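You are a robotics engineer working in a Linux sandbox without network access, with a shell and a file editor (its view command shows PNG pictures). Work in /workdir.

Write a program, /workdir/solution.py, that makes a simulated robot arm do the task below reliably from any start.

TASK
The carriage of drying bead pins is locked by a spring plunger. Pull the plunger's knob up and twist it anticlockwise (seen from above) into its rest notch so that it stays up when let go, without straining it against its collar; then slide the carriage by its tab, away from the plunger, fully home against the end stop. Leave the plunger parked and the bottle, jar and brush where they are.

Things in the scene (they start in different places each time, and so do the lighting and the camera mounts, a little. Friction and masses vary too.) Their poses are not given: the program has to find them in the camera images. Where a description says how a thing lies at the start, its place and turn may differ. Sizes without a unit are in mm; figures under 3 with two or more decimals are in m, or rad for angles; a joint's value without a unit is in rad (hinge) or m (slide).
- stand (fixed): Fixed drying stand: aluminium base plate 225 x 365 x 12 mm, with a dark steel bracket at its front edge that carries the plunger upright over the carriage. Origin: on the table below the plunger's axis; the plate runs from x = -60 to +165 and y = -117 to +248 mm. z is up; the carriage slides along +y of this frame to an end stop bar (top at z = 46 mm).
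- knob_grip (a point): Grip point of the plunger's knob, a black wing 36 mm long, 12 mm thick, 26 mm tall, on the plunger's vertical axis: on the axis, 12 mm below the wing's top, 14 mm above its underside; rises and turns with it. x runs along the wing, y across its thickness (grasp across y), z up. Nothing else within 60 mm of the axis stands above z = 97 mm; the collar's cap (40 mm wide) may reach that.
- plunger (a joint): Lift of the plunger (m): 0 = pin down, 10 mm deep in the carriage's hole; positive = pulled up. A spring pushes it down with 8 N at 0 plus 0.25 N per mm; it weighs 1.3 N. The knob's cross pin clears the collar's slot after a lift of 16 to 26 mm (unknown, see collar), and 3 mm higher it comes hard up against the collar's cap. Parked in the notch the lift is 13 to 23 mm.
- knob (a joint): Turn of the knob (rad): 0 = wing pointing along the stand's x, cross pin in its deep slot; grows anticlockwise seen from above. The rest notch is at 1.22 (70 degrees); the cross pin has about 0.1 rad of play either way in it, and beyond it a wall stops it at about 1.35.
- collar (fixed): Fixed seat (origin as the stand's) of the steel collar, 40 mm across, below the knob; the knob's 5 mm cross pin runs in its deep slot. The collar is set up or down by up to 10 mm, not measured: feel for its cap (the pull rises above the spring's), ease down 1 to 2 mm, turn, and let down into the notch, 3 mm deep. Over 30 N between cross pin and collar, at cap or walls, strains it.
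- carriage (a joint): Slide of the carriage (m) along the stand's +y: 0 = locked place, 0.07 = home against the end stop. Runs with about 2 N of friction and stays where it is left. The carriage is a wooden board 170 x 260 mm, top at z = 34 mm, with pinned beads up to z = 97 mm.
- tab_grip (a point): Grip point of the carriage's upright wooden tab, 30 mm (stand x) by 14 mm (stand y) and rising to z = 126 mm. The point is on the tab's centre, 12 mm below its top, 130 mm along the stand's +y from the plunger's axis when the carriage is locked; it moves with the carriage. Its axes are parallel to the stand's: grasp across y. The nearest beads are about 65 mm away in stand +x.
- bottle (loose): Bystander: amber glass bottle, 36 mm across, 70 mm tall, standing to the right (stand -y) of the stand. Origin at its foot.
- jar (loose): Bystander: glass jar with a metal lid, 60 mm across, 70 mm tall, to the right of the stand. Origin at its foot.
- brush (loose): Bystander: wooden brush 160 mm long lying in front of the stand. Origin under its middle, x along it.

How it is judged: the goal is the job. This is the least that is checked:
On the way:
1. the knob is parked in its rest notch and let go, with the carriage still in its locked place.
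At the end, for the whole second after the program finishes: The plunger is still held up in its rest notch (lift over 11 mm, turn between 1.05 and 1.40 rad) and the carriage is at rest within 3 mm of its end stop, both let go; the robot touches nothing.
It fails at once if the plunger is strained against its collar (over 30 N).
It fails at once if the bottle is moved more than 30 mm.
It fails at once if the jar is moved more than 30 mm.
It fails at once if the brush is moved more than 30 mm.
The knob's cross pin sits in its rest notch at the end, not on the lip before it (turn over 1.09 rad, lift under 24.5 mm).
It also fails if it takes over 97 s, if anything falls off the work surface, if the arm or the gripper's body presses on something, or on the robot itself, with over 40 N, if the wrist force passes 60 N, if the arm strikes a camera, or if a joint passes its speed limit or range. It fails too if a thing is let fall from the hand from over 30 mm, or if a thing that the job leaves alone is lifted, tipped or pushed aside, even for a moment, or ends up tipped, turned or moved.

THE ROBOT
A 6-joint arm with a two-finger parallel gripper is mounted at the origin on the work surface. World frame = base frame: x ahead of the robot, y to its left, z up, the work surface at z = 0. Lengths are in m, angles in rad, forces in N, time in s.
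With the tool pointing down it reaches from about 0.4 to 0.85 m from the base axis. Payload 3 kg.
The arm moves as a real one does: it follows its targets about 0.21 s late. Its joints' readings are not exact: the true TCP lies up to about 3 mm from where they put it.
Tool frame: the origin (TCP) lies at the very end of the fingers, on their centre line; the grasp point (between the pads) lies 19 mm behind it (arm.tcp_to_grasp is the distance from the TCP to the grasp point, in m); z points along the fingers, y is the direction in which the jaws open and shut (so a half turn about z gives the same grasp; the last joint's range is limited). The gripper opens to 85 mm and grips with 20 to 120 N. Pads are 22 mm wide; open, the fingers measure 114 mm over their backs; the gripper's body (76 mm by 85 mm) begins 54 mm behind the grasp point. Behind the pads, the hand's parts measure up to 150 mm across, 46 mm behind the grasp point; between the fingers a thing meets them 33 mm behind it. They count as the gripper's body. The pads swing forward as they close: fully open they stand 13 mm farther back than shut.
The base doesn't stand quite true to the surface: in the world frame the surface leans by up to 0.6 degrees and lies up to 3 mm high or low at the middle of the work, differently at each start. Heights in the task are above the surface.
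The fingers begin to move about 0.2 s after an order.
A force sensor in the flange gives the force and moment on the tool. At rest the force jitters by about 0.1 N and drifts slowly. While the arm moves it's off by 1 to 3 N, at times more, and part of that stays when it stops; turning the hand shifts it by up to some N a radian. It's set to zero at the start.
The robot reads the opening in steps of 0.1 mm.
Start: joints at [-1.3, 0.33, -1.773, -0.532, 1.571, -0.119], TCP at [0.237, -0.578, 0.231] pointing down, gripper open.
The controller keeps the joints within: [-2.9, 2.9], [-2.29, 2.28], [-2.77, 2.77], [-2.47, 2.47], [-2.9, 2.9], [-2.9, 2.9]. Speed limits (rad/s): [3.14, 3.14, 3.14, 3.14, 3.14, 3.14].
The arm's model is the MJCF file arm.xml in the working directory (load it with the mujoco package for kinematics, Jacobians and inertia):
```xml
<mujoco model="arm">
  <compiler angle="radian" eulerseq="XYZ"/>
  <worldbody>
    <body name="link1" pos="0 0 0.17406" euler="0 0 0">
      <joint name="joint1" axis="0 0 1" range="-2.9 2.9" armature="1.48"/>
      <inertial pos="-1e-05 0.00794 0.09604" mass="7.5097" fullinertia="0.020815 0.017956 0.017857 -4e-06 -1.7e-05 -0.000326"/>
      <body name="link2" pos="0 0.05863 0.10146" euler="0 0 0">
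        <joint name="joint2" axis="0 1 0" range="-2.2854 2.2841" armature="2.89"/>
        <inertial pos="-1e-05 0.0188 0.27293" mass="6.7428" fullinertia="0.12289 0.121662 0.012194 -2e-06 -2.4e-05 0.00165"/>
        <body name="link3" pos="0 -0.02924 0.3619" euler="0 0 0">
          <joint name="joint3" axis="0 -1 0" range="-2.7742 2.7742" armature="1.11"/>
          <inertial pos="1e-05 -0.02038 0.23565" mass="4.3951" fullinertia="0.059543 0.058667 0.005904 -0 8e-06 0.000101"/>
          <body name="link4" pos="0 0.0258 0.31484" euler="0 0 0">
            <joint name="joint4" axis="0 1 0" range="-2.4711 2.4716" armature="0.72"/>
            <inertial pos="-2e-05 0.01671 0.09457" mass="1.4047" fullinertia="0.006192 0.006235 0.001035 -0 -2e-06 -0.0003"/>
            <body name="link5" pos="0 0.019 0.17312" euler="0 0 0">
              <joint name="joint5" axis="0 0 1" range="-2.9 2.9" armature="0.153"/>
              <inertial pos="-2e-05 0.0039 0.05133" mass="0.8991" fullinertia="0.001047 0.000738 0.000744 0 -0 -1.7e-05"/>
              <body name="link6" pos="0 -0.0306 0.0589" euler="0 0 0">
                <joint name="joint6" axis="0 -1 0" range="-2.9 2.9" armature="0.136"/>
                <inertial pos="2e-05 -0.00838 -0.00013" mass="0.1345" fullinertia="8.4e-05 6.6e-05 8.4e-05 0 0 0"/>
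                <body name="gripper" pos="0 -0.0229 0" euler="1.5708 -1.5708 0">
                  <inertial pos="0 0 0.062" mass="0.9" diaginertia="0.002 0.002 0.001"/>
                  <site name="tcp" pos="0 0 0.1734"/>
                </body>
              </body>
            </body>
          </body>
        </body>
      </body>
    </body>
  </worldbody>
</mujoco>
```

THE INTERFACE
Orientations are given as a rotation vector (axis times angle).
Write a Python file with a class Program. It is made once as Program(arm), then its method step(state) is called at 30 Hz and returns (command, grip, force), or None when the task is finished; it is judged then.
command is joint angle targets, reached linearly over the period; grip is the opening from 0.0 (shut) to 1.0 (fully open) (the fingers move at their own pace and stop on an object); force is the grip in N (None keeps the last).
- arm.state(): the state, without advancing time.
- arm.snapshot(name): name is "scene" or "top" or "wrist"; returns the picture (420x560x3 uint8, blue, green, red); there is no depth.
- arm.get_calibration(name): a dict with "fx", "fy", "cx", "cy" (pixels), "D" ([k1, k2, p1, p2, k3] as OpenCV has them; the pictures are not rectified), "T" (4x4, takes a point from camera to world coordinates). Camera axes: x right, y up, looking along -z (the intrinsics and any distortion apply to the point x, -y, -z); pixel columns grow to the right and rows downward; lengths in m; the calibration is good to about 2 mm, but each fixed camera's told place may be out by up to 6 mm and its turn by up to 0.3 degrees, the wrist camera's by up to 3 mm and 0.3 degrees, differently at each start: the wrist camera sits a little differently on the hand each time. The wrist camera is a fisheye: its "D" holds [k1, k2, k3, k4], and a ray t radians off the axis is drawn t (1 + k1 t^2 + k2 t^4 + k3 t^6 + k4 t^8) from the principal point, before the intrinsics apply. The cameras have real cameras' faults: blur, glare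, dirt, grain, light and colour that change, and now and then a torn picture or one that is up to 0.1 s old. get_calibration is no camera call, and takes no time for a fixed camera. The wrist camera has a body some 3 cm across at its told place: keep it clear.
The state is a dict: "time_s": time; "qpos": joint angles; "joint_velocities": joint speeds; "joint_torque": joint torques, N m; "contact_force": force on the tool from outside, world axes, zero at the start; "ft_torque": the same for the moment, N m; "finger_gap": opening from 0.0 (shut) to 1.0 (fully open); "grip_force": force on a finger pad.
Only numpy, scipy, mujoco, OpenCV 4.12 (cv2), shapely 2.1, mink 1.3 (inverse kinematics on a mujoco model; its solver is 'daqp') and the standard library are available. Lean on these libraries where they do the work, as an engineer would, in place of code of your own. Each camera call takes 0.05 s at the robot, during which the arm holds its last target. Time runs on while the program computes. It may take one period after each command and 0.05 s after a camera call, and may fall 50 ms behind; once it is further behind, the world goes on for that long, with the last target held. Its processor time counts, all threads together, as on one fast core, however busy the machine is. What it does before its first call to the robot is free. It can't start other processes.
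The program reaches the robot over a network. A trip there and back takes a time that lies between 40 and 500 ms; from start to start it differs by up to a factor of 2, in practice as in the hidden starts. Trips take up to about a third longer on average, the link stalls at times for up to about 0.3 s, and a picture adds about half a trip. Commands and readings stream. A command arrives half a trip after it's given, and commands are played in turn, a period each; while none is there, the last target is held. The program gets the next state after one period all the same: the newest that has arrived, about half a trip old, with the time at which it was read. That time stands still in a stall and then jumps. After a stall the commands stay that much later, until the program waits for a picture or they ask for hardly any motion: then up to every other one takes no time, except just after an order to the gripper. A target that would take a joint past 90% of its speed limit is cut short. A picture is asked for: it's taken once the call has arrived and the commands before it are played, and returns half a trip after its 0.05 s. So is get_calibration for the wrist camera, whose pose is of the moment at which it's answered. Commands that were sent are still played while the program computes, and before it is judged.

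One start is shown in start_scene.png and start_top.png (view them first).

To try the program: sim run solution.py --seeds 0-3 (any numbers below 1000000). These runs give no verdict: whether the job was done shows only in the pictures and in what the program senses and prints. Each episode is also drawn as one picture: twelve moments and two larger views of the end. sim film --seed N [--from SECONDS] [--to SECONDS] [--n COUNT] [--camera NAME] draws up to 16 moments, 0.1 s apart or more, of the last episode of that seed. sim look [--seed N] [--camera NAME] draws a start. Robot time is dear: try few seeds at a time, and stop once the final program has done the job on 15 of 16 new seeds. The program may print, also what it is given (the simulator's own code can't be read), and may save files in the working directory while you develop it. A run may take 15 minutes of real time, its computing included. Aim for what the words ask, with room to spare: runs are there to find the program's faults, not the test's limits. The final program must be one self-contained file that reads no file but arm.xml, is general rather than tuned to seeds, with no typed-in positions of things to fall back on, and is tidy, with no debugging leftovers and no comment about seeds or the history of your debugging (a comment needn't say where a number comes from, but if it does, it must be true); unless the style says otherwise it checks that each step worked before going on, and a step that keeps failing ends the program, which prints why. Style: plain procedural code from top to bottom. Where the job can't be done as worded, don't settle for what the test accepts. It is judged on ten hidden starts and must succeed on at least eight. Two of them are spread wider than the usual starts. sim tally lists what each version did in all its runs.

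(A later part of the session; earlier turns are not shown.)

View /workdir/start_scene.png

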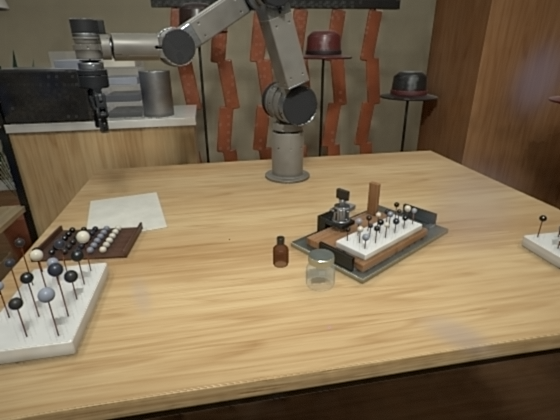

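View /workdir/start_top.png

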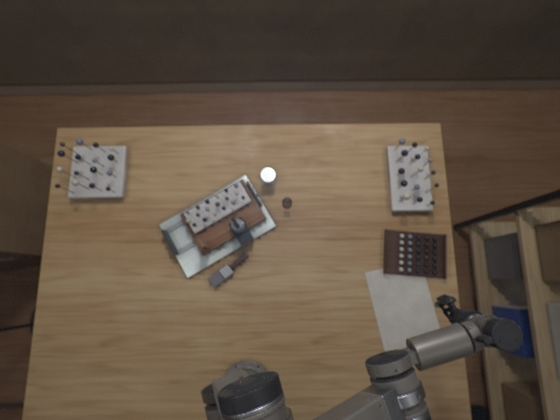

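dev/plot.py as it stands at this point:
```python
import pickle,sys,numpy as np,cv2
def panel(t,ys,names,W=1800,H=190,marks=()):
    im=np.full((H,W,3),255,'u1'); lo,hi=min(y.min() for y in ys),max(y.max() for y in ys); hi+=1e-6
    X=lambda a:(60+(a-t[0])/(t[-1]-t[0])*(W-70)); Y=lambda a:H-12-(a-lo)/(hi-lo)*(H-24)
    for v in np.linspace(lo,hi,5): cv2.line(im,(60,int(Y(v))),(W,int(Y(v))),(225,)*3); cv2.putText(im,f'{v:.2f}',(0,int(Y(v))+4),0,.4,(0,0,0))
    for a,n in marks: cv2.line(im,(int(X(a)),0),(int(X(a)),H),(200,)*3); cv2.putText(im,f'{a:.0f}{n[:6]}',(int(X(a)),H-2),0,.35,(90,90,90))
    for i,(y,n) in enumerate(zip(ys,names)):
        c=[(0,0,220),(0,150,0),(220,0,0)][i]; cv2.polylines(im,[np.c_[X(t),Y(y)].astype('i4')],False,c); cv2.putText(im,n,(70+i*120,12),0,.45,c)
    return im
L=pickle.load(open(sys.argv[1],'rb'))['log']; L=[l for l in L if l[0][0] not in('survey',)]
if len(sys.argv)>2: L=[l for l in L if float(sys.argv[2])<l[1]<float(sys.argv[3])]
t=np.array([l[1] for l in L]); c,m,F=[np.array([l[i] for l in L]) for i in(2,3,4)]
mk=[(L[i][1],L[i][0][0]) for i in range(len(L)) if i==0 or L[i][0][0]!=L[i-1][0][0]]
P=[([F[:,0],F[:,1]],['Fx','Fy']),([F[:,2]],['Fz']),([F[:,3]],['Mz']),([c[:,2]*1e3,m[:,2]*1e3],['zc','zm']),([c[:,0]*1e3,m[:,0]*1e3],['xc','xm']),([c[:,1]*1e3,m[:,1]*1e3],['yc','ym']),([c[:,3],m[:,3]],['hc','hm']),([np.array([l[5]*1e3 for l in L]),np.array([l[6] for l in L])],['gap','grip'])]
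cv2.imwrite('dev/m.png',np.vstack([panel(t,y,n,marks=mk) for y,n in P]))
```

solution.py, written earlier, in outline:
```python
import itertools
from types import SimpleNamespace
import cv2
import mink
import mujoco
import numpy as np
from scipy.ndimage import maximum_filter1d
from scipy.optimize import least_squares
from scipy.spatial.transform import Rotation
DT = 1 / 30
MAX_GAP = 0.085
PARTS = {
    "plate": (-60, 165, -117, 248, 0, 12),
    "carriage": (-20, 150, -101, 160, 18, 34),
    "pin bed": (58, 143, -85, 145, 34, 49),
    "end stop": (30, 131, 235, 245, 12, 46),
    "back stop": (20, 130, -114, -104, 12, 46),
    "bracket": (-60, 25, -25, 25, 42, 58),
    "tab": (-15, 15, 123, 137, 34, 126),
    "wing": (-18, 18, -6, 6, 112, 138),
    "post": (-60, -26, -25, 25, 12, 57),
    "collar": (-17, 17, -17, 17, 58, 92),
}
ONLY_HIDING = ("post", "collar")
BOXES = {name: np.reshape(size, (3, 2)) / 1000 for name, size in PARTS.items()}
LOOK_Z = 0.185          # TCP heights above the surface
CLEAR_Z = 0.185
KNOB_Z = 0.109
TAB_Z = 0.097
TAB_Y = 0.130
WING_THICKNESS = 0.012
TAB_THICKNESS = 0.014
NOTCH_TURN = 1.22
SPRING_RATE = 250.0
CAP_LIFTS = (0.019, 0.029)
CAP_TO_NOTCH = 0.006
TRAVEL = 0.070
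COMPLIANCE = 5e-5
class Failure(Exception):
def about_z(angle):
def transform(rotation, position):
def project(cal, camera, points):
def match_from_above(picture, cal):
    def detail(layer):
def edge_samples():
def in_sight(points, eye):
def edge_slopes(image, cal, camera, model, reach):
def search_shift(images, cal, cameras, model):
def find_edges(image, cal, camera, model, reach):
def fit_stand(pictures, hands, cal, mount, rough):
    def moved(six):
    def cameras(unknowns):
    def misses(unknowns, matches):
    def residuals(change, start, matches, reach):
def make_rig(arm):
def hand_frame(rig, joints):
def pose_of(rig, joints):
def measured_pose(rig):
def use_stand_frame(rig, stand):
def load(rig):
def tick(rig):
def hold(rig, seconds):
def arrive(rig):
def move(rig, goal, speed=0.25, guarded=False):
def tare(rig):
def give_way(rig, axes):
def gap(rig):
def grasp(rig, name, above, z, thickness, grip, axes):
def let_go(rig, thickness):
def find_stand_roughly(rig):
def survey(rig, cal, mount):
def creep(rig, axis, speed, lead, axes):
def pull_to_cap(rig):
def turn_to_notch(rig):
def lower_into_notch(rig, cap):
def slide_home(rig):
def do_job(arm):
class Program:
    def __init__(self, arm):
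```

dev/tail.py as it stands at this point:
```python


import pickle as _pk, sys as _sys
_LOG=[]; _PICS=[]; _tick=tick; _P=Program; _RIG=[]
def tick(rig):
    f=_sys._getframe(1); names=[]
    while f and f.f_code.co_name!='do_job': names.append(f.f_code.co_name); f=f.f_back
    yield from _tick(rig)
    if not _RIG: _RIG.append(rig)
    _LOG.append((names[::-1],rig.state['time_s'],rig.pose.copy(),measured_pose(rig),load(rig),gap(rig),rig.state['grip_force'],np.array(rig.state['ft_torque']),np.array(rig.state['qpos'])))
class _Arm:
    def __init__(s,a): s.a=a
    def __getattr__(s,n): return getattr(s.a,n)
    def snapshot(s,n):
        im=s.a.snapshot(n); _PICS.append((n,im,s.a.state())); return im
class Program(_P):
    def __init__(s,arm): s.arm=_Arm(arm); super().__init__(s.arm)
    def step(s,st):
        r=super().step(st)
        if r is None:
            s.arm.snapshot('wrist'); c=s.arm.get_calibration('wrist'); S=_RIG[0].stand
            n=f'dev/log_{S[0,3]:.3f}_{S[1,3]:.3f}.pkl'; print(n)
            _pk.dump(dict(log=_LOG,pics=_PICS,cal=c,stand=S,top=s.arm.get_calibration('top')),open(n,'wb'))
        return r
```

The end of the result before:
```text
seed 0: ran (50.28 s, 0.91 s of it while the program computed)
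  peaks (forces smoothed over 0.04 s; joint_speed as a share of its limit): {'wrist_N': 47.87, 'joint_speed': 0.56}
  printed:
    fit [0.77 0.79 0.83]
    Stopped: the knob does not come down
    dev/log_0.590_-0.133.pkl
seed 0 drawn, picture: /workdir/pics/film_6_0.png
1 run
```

```bash
cd /workdir; python dev/plot.py dev/log_0.590_-0.133.pkl
```

View /workdir/dev/m.png

View /workdir/pics/film_6_0.png

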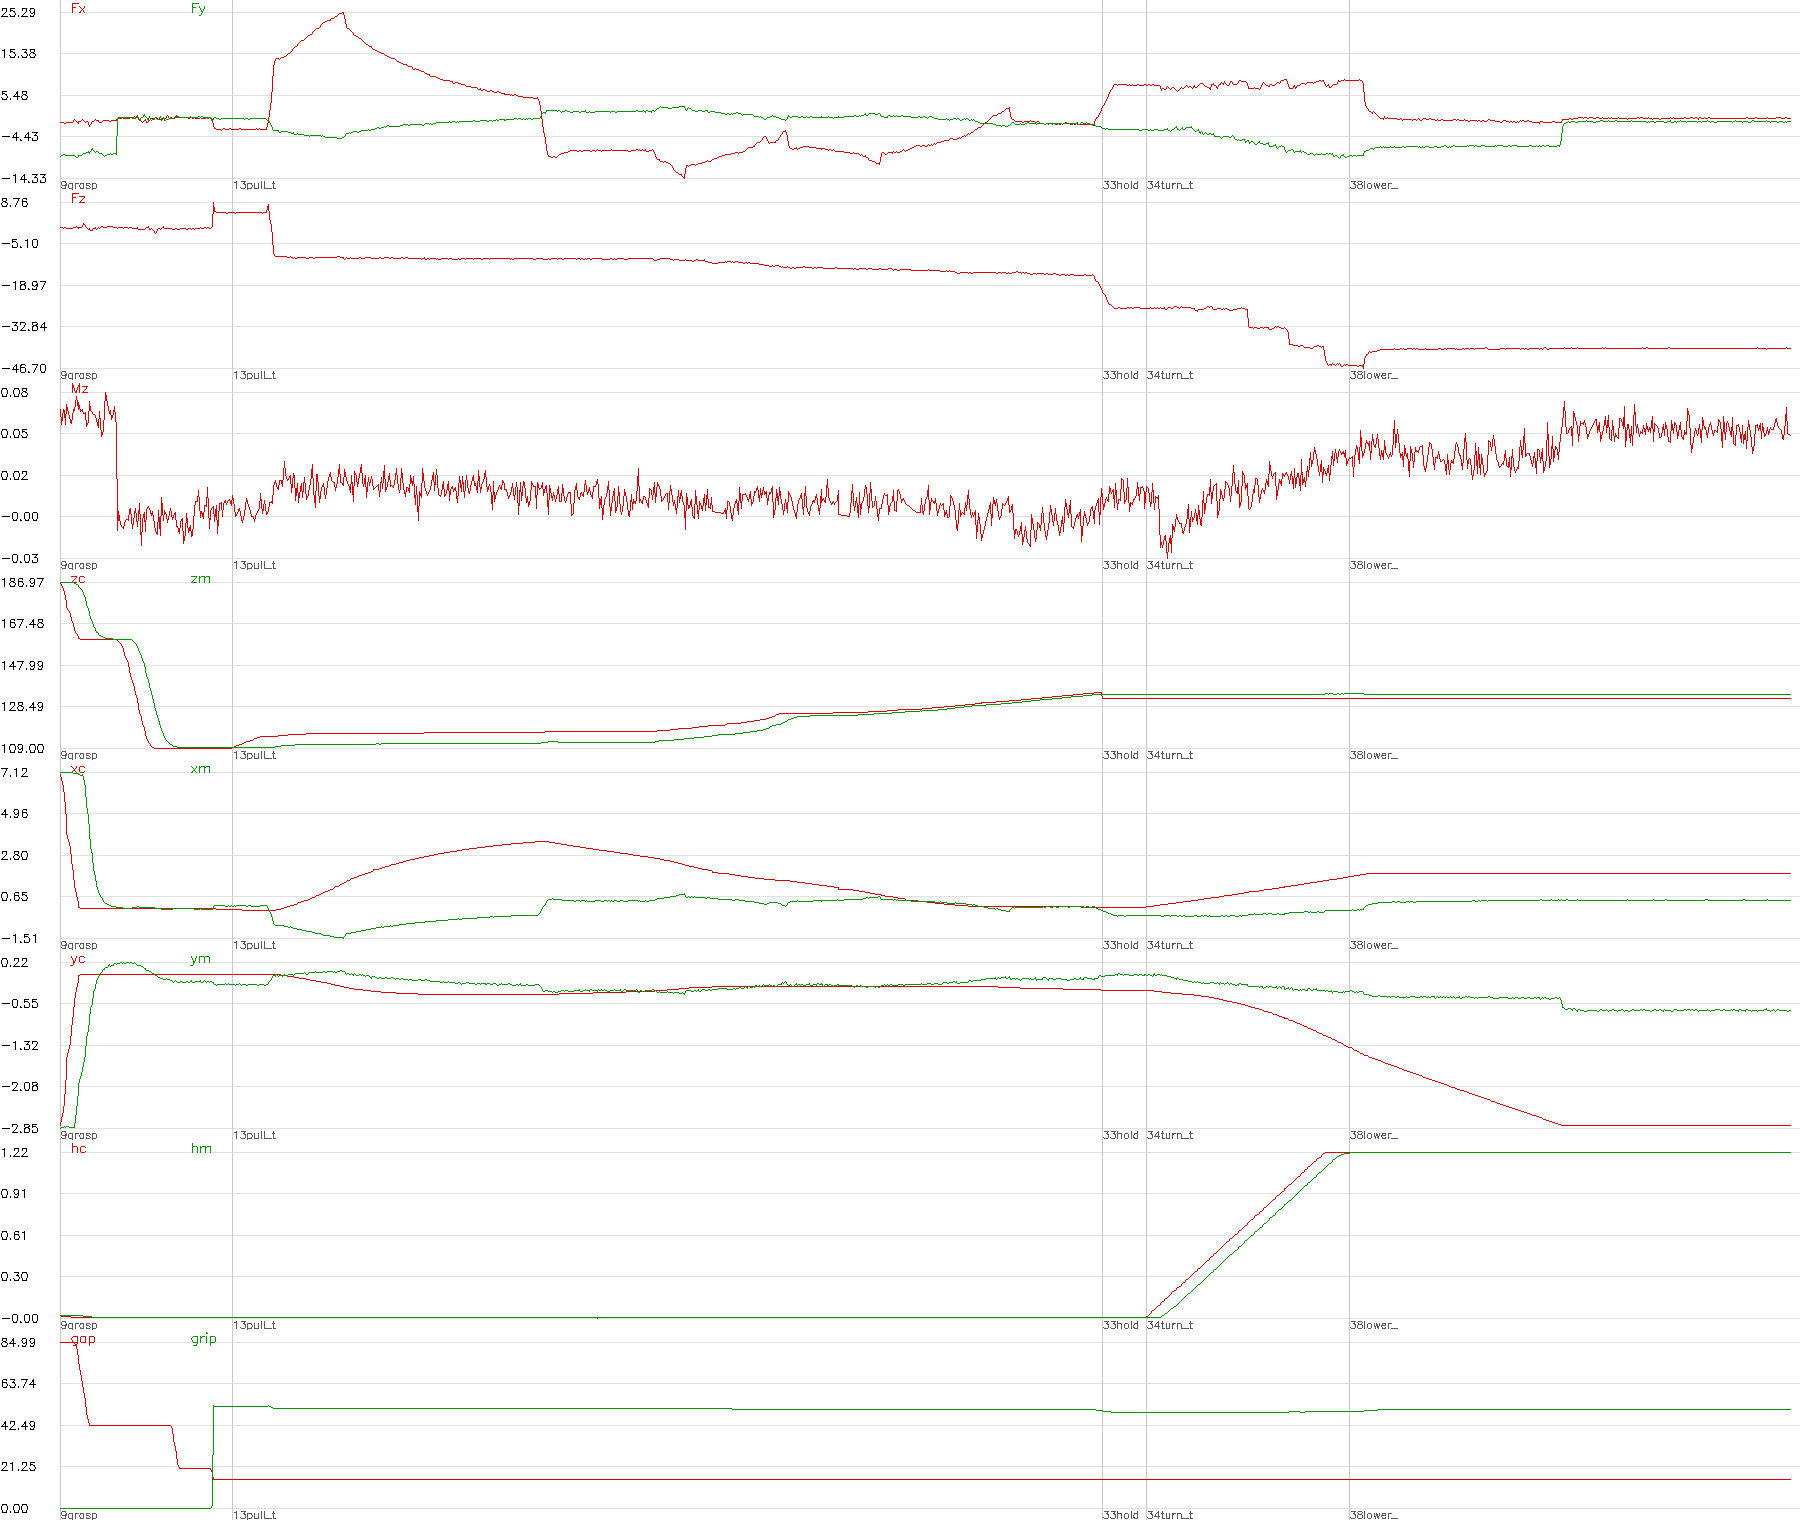

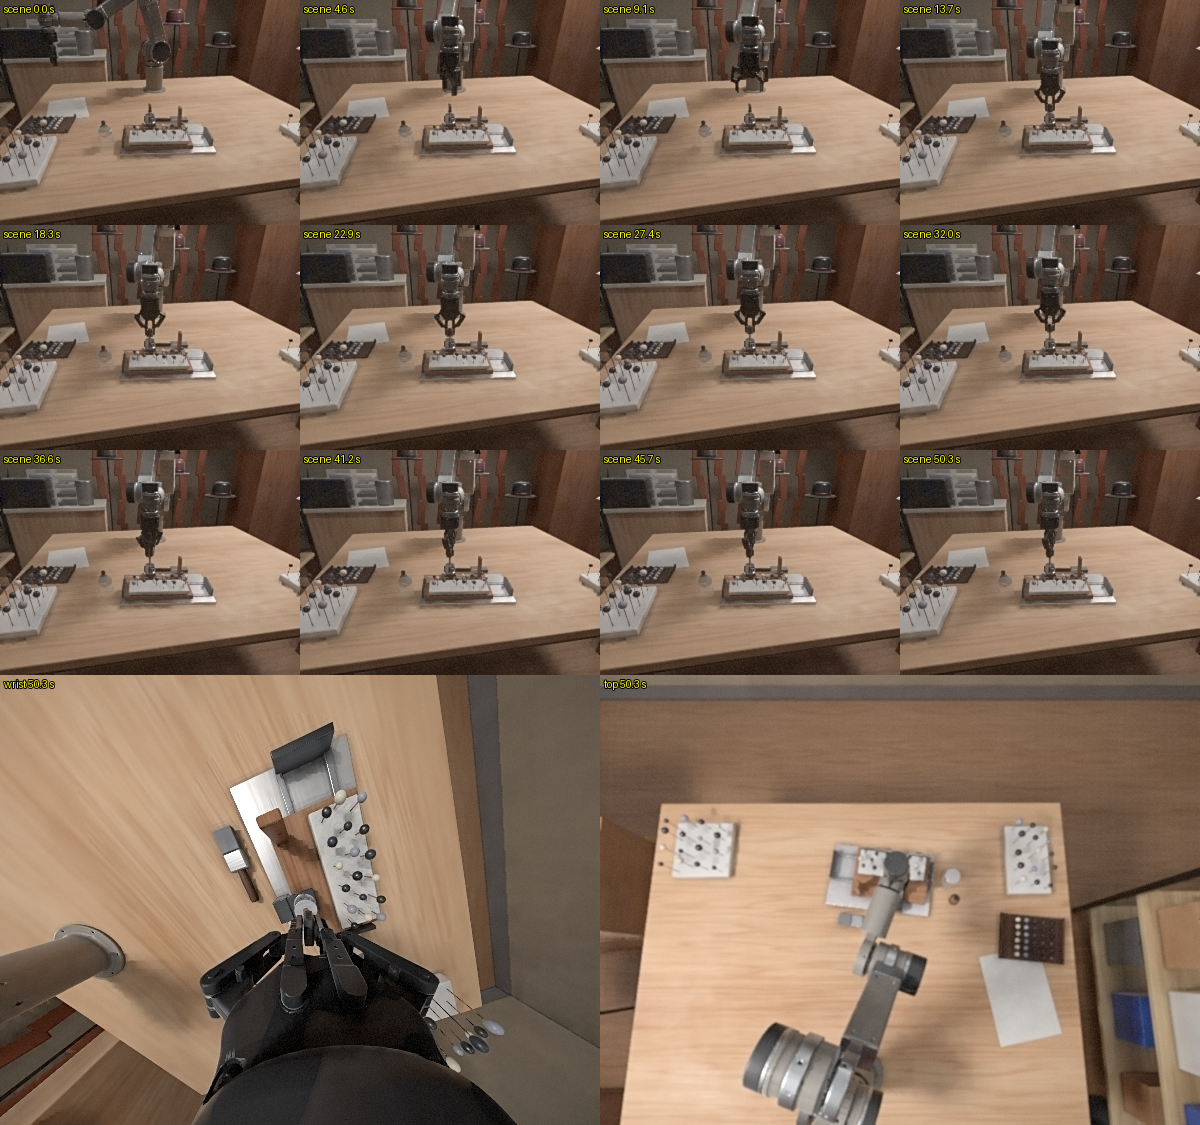

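```bash
cd /workdir; sed -i "s/np.array(rig.state\['qpos'\])))/np.array(rig.state['qpos']),rig.joints.copy(),np.array(rig.state['joint_torque']),np.array(rig.state['joint_velocities'])))/" dev/tail.py
cat > dev/j.py <<'E'
import sys,pickle; sys.path.insert(0,'.')
from solution import *
src=open('dev/plot.py').read(); exec(src[:src.index("L=pickle")])
D=pickle.load(open(sys.argv[1],'rb')); L=D['log']
L=[l for l in L if float(sys.argv[2])<l[1]<float(sys.argv[3])]
t=np.array([l[1] for l in L]); Q=np.array([l[8] for l in L])
if len(L[0])>9: C=np.array([l[9] for l in L])
else:
    rig=make_rig(SimpleNamespace(state=lambda:dict(qpos=Q[0]))); rig.stand=D['stand']; C=[]
    for l in L: rig.pose=l[2]; C.append(next(tick(rig))[0])
    C=np.array(C)
F=np.array([l[4] for l in L])
mk=[(L[i][1],L[i][0][0]) for i in range(len(L)) if i==0 or L[i][0][0]!=L[i-1][0][0]]
P=[([F[:,0],F[:,1],F[:,2]],['Fx','Fy','Fz'])]
for j in range(5):
    P.append(([(C[:,j]-Q[0,j])*1e3,(Q[:,j]-Q[0,j])*1e3],[f'c{j+1}','m']))
if len(L[0])>9:
    T=np.array([l[10] for l in L]); P+= [([T[:,j]],[f'tau{j+1}']) for j in (1,2,3)]
cv2.imwrite('dev/m.png',np.vstack([panel(t,y,n,marks=mk,H=1600//len(P)) for y,n in P]))
E
python dev/j.py dev/log_0.590_-0.133.pkl 12.3 45
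```

View /workdir/dev/m.png

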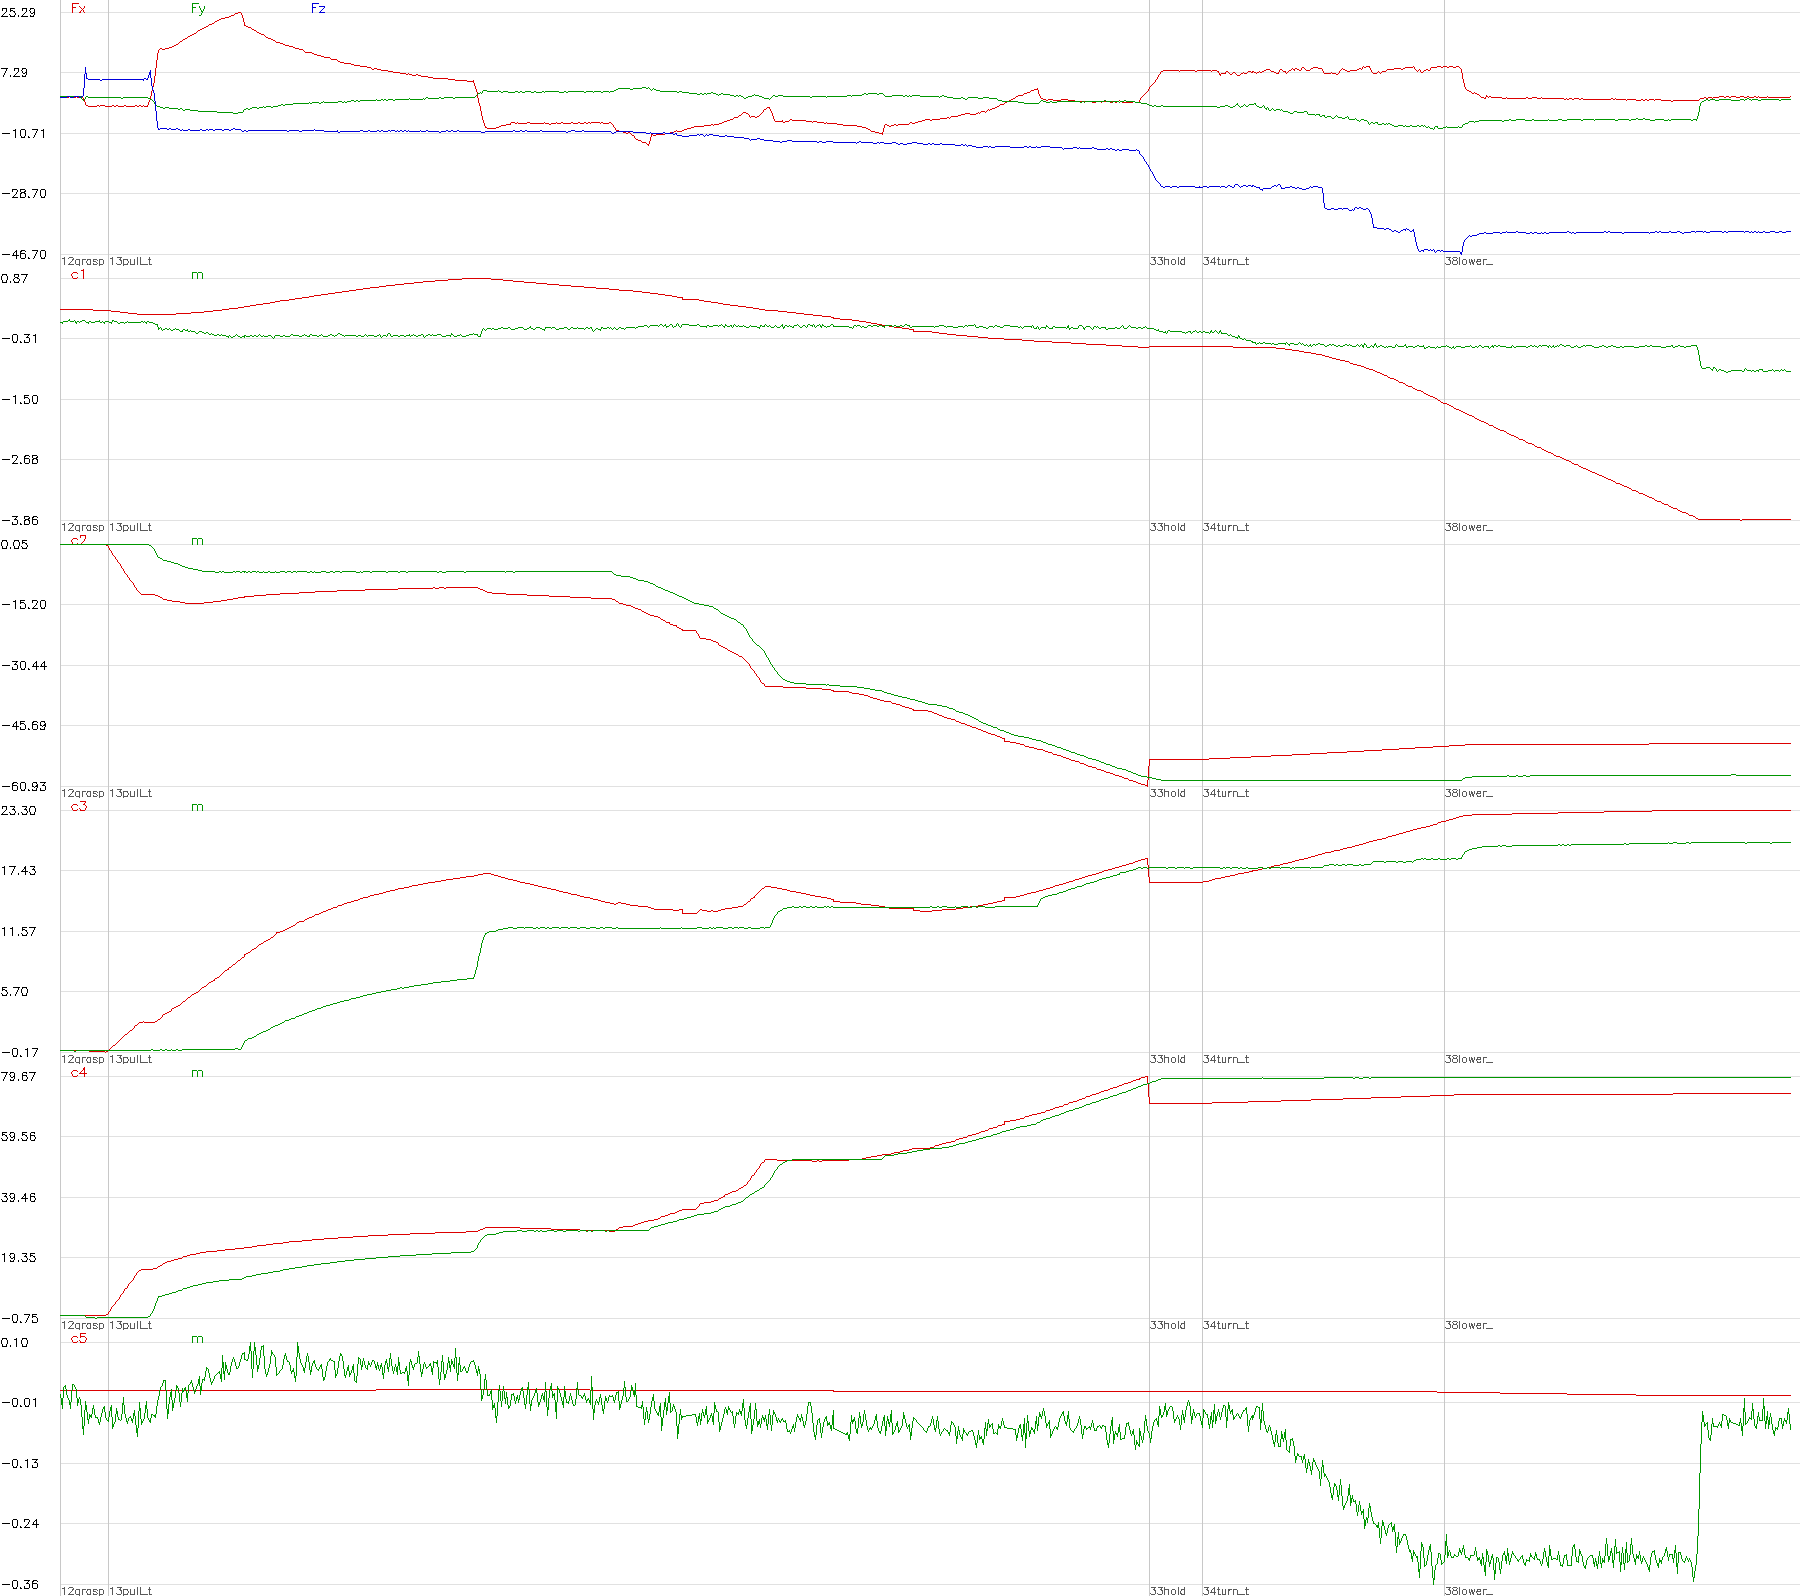

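```bash
cd /workdir; cat > dev/exp.py <<'E'

def ramp(rig,ax,d,v):
    n=max(1,round(abs(d)/v/DT))
    for i in range(n):
        rig.pose[ax]+=d/n; yield from tick(rig)
def do_job(arm):
    rig = make_rig(arm)
    cal = arm.get_calibration("wrist")
    mount = np.linalg.inv(hand_frame(rig, rig.joints)) @ cal["T"]
    rig.state = yield
    use_stand_frame(rig, find_stand_roughly(rig))
    yield from survey(rig, cal, mount)
    yield from move(rig,[0,0,.165,0]); yield from hold(rig,1); yield from tare(rig)
    for d,v in ((.012,.008),(.006,.002),(-.002,1),(-.006,.002),(.002,.01)):
        yield from ramp(rig,2,d,v); yield from hold(rig,1.5)
    yield from grasp(rig, "knob", [0, 0, 0.16, 0], KNOB_Z, WING_THICKNESS, 30.0, [0, 1])
    for d,v in ((.010,.008),(.005,.002),(-.002,1),(-.006,.002),(.008,.004),(-.002,.01),(-.004,.004),(-.009,.008)):
        yield from ramp(rig,2,d,v); yield from hold(rig,2)
    yield from let_go(rig, WING_THICKNESS)
E
cat solution.py dev/exp.py dev/tail.py > dev/run.py; sim run dev/run.py --seeds 0; f=$(ls -t dev/log*|head -1); python dev/j.py $f 9 27; cp dev/m.png dev/m0.png;  python dev/j.py $f 27 70; cp dev/m.png dev/m1.png; python dev/plot.py $f
```

View /workdir/dev/m0.png

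View /workdir/dev/m1.png

```text
seed 0: ran (32.45 s, 1.02 s of it while the program computed)
  peaks (forces smoothed over 0.04 s; joint_speed as a share of its limit): {'wrist_N': 6.68, 'joint_speed': 0.56}
  printed:
    fit [0.77 0.79 0.83]
    Stopped: the knob is not in the fingers (gap 15.8 mm)
    dev/log_0.590_-0.133.pkl
seed 0 drawn, picture: /workdir/pics/film_7_0.png
1 run
```

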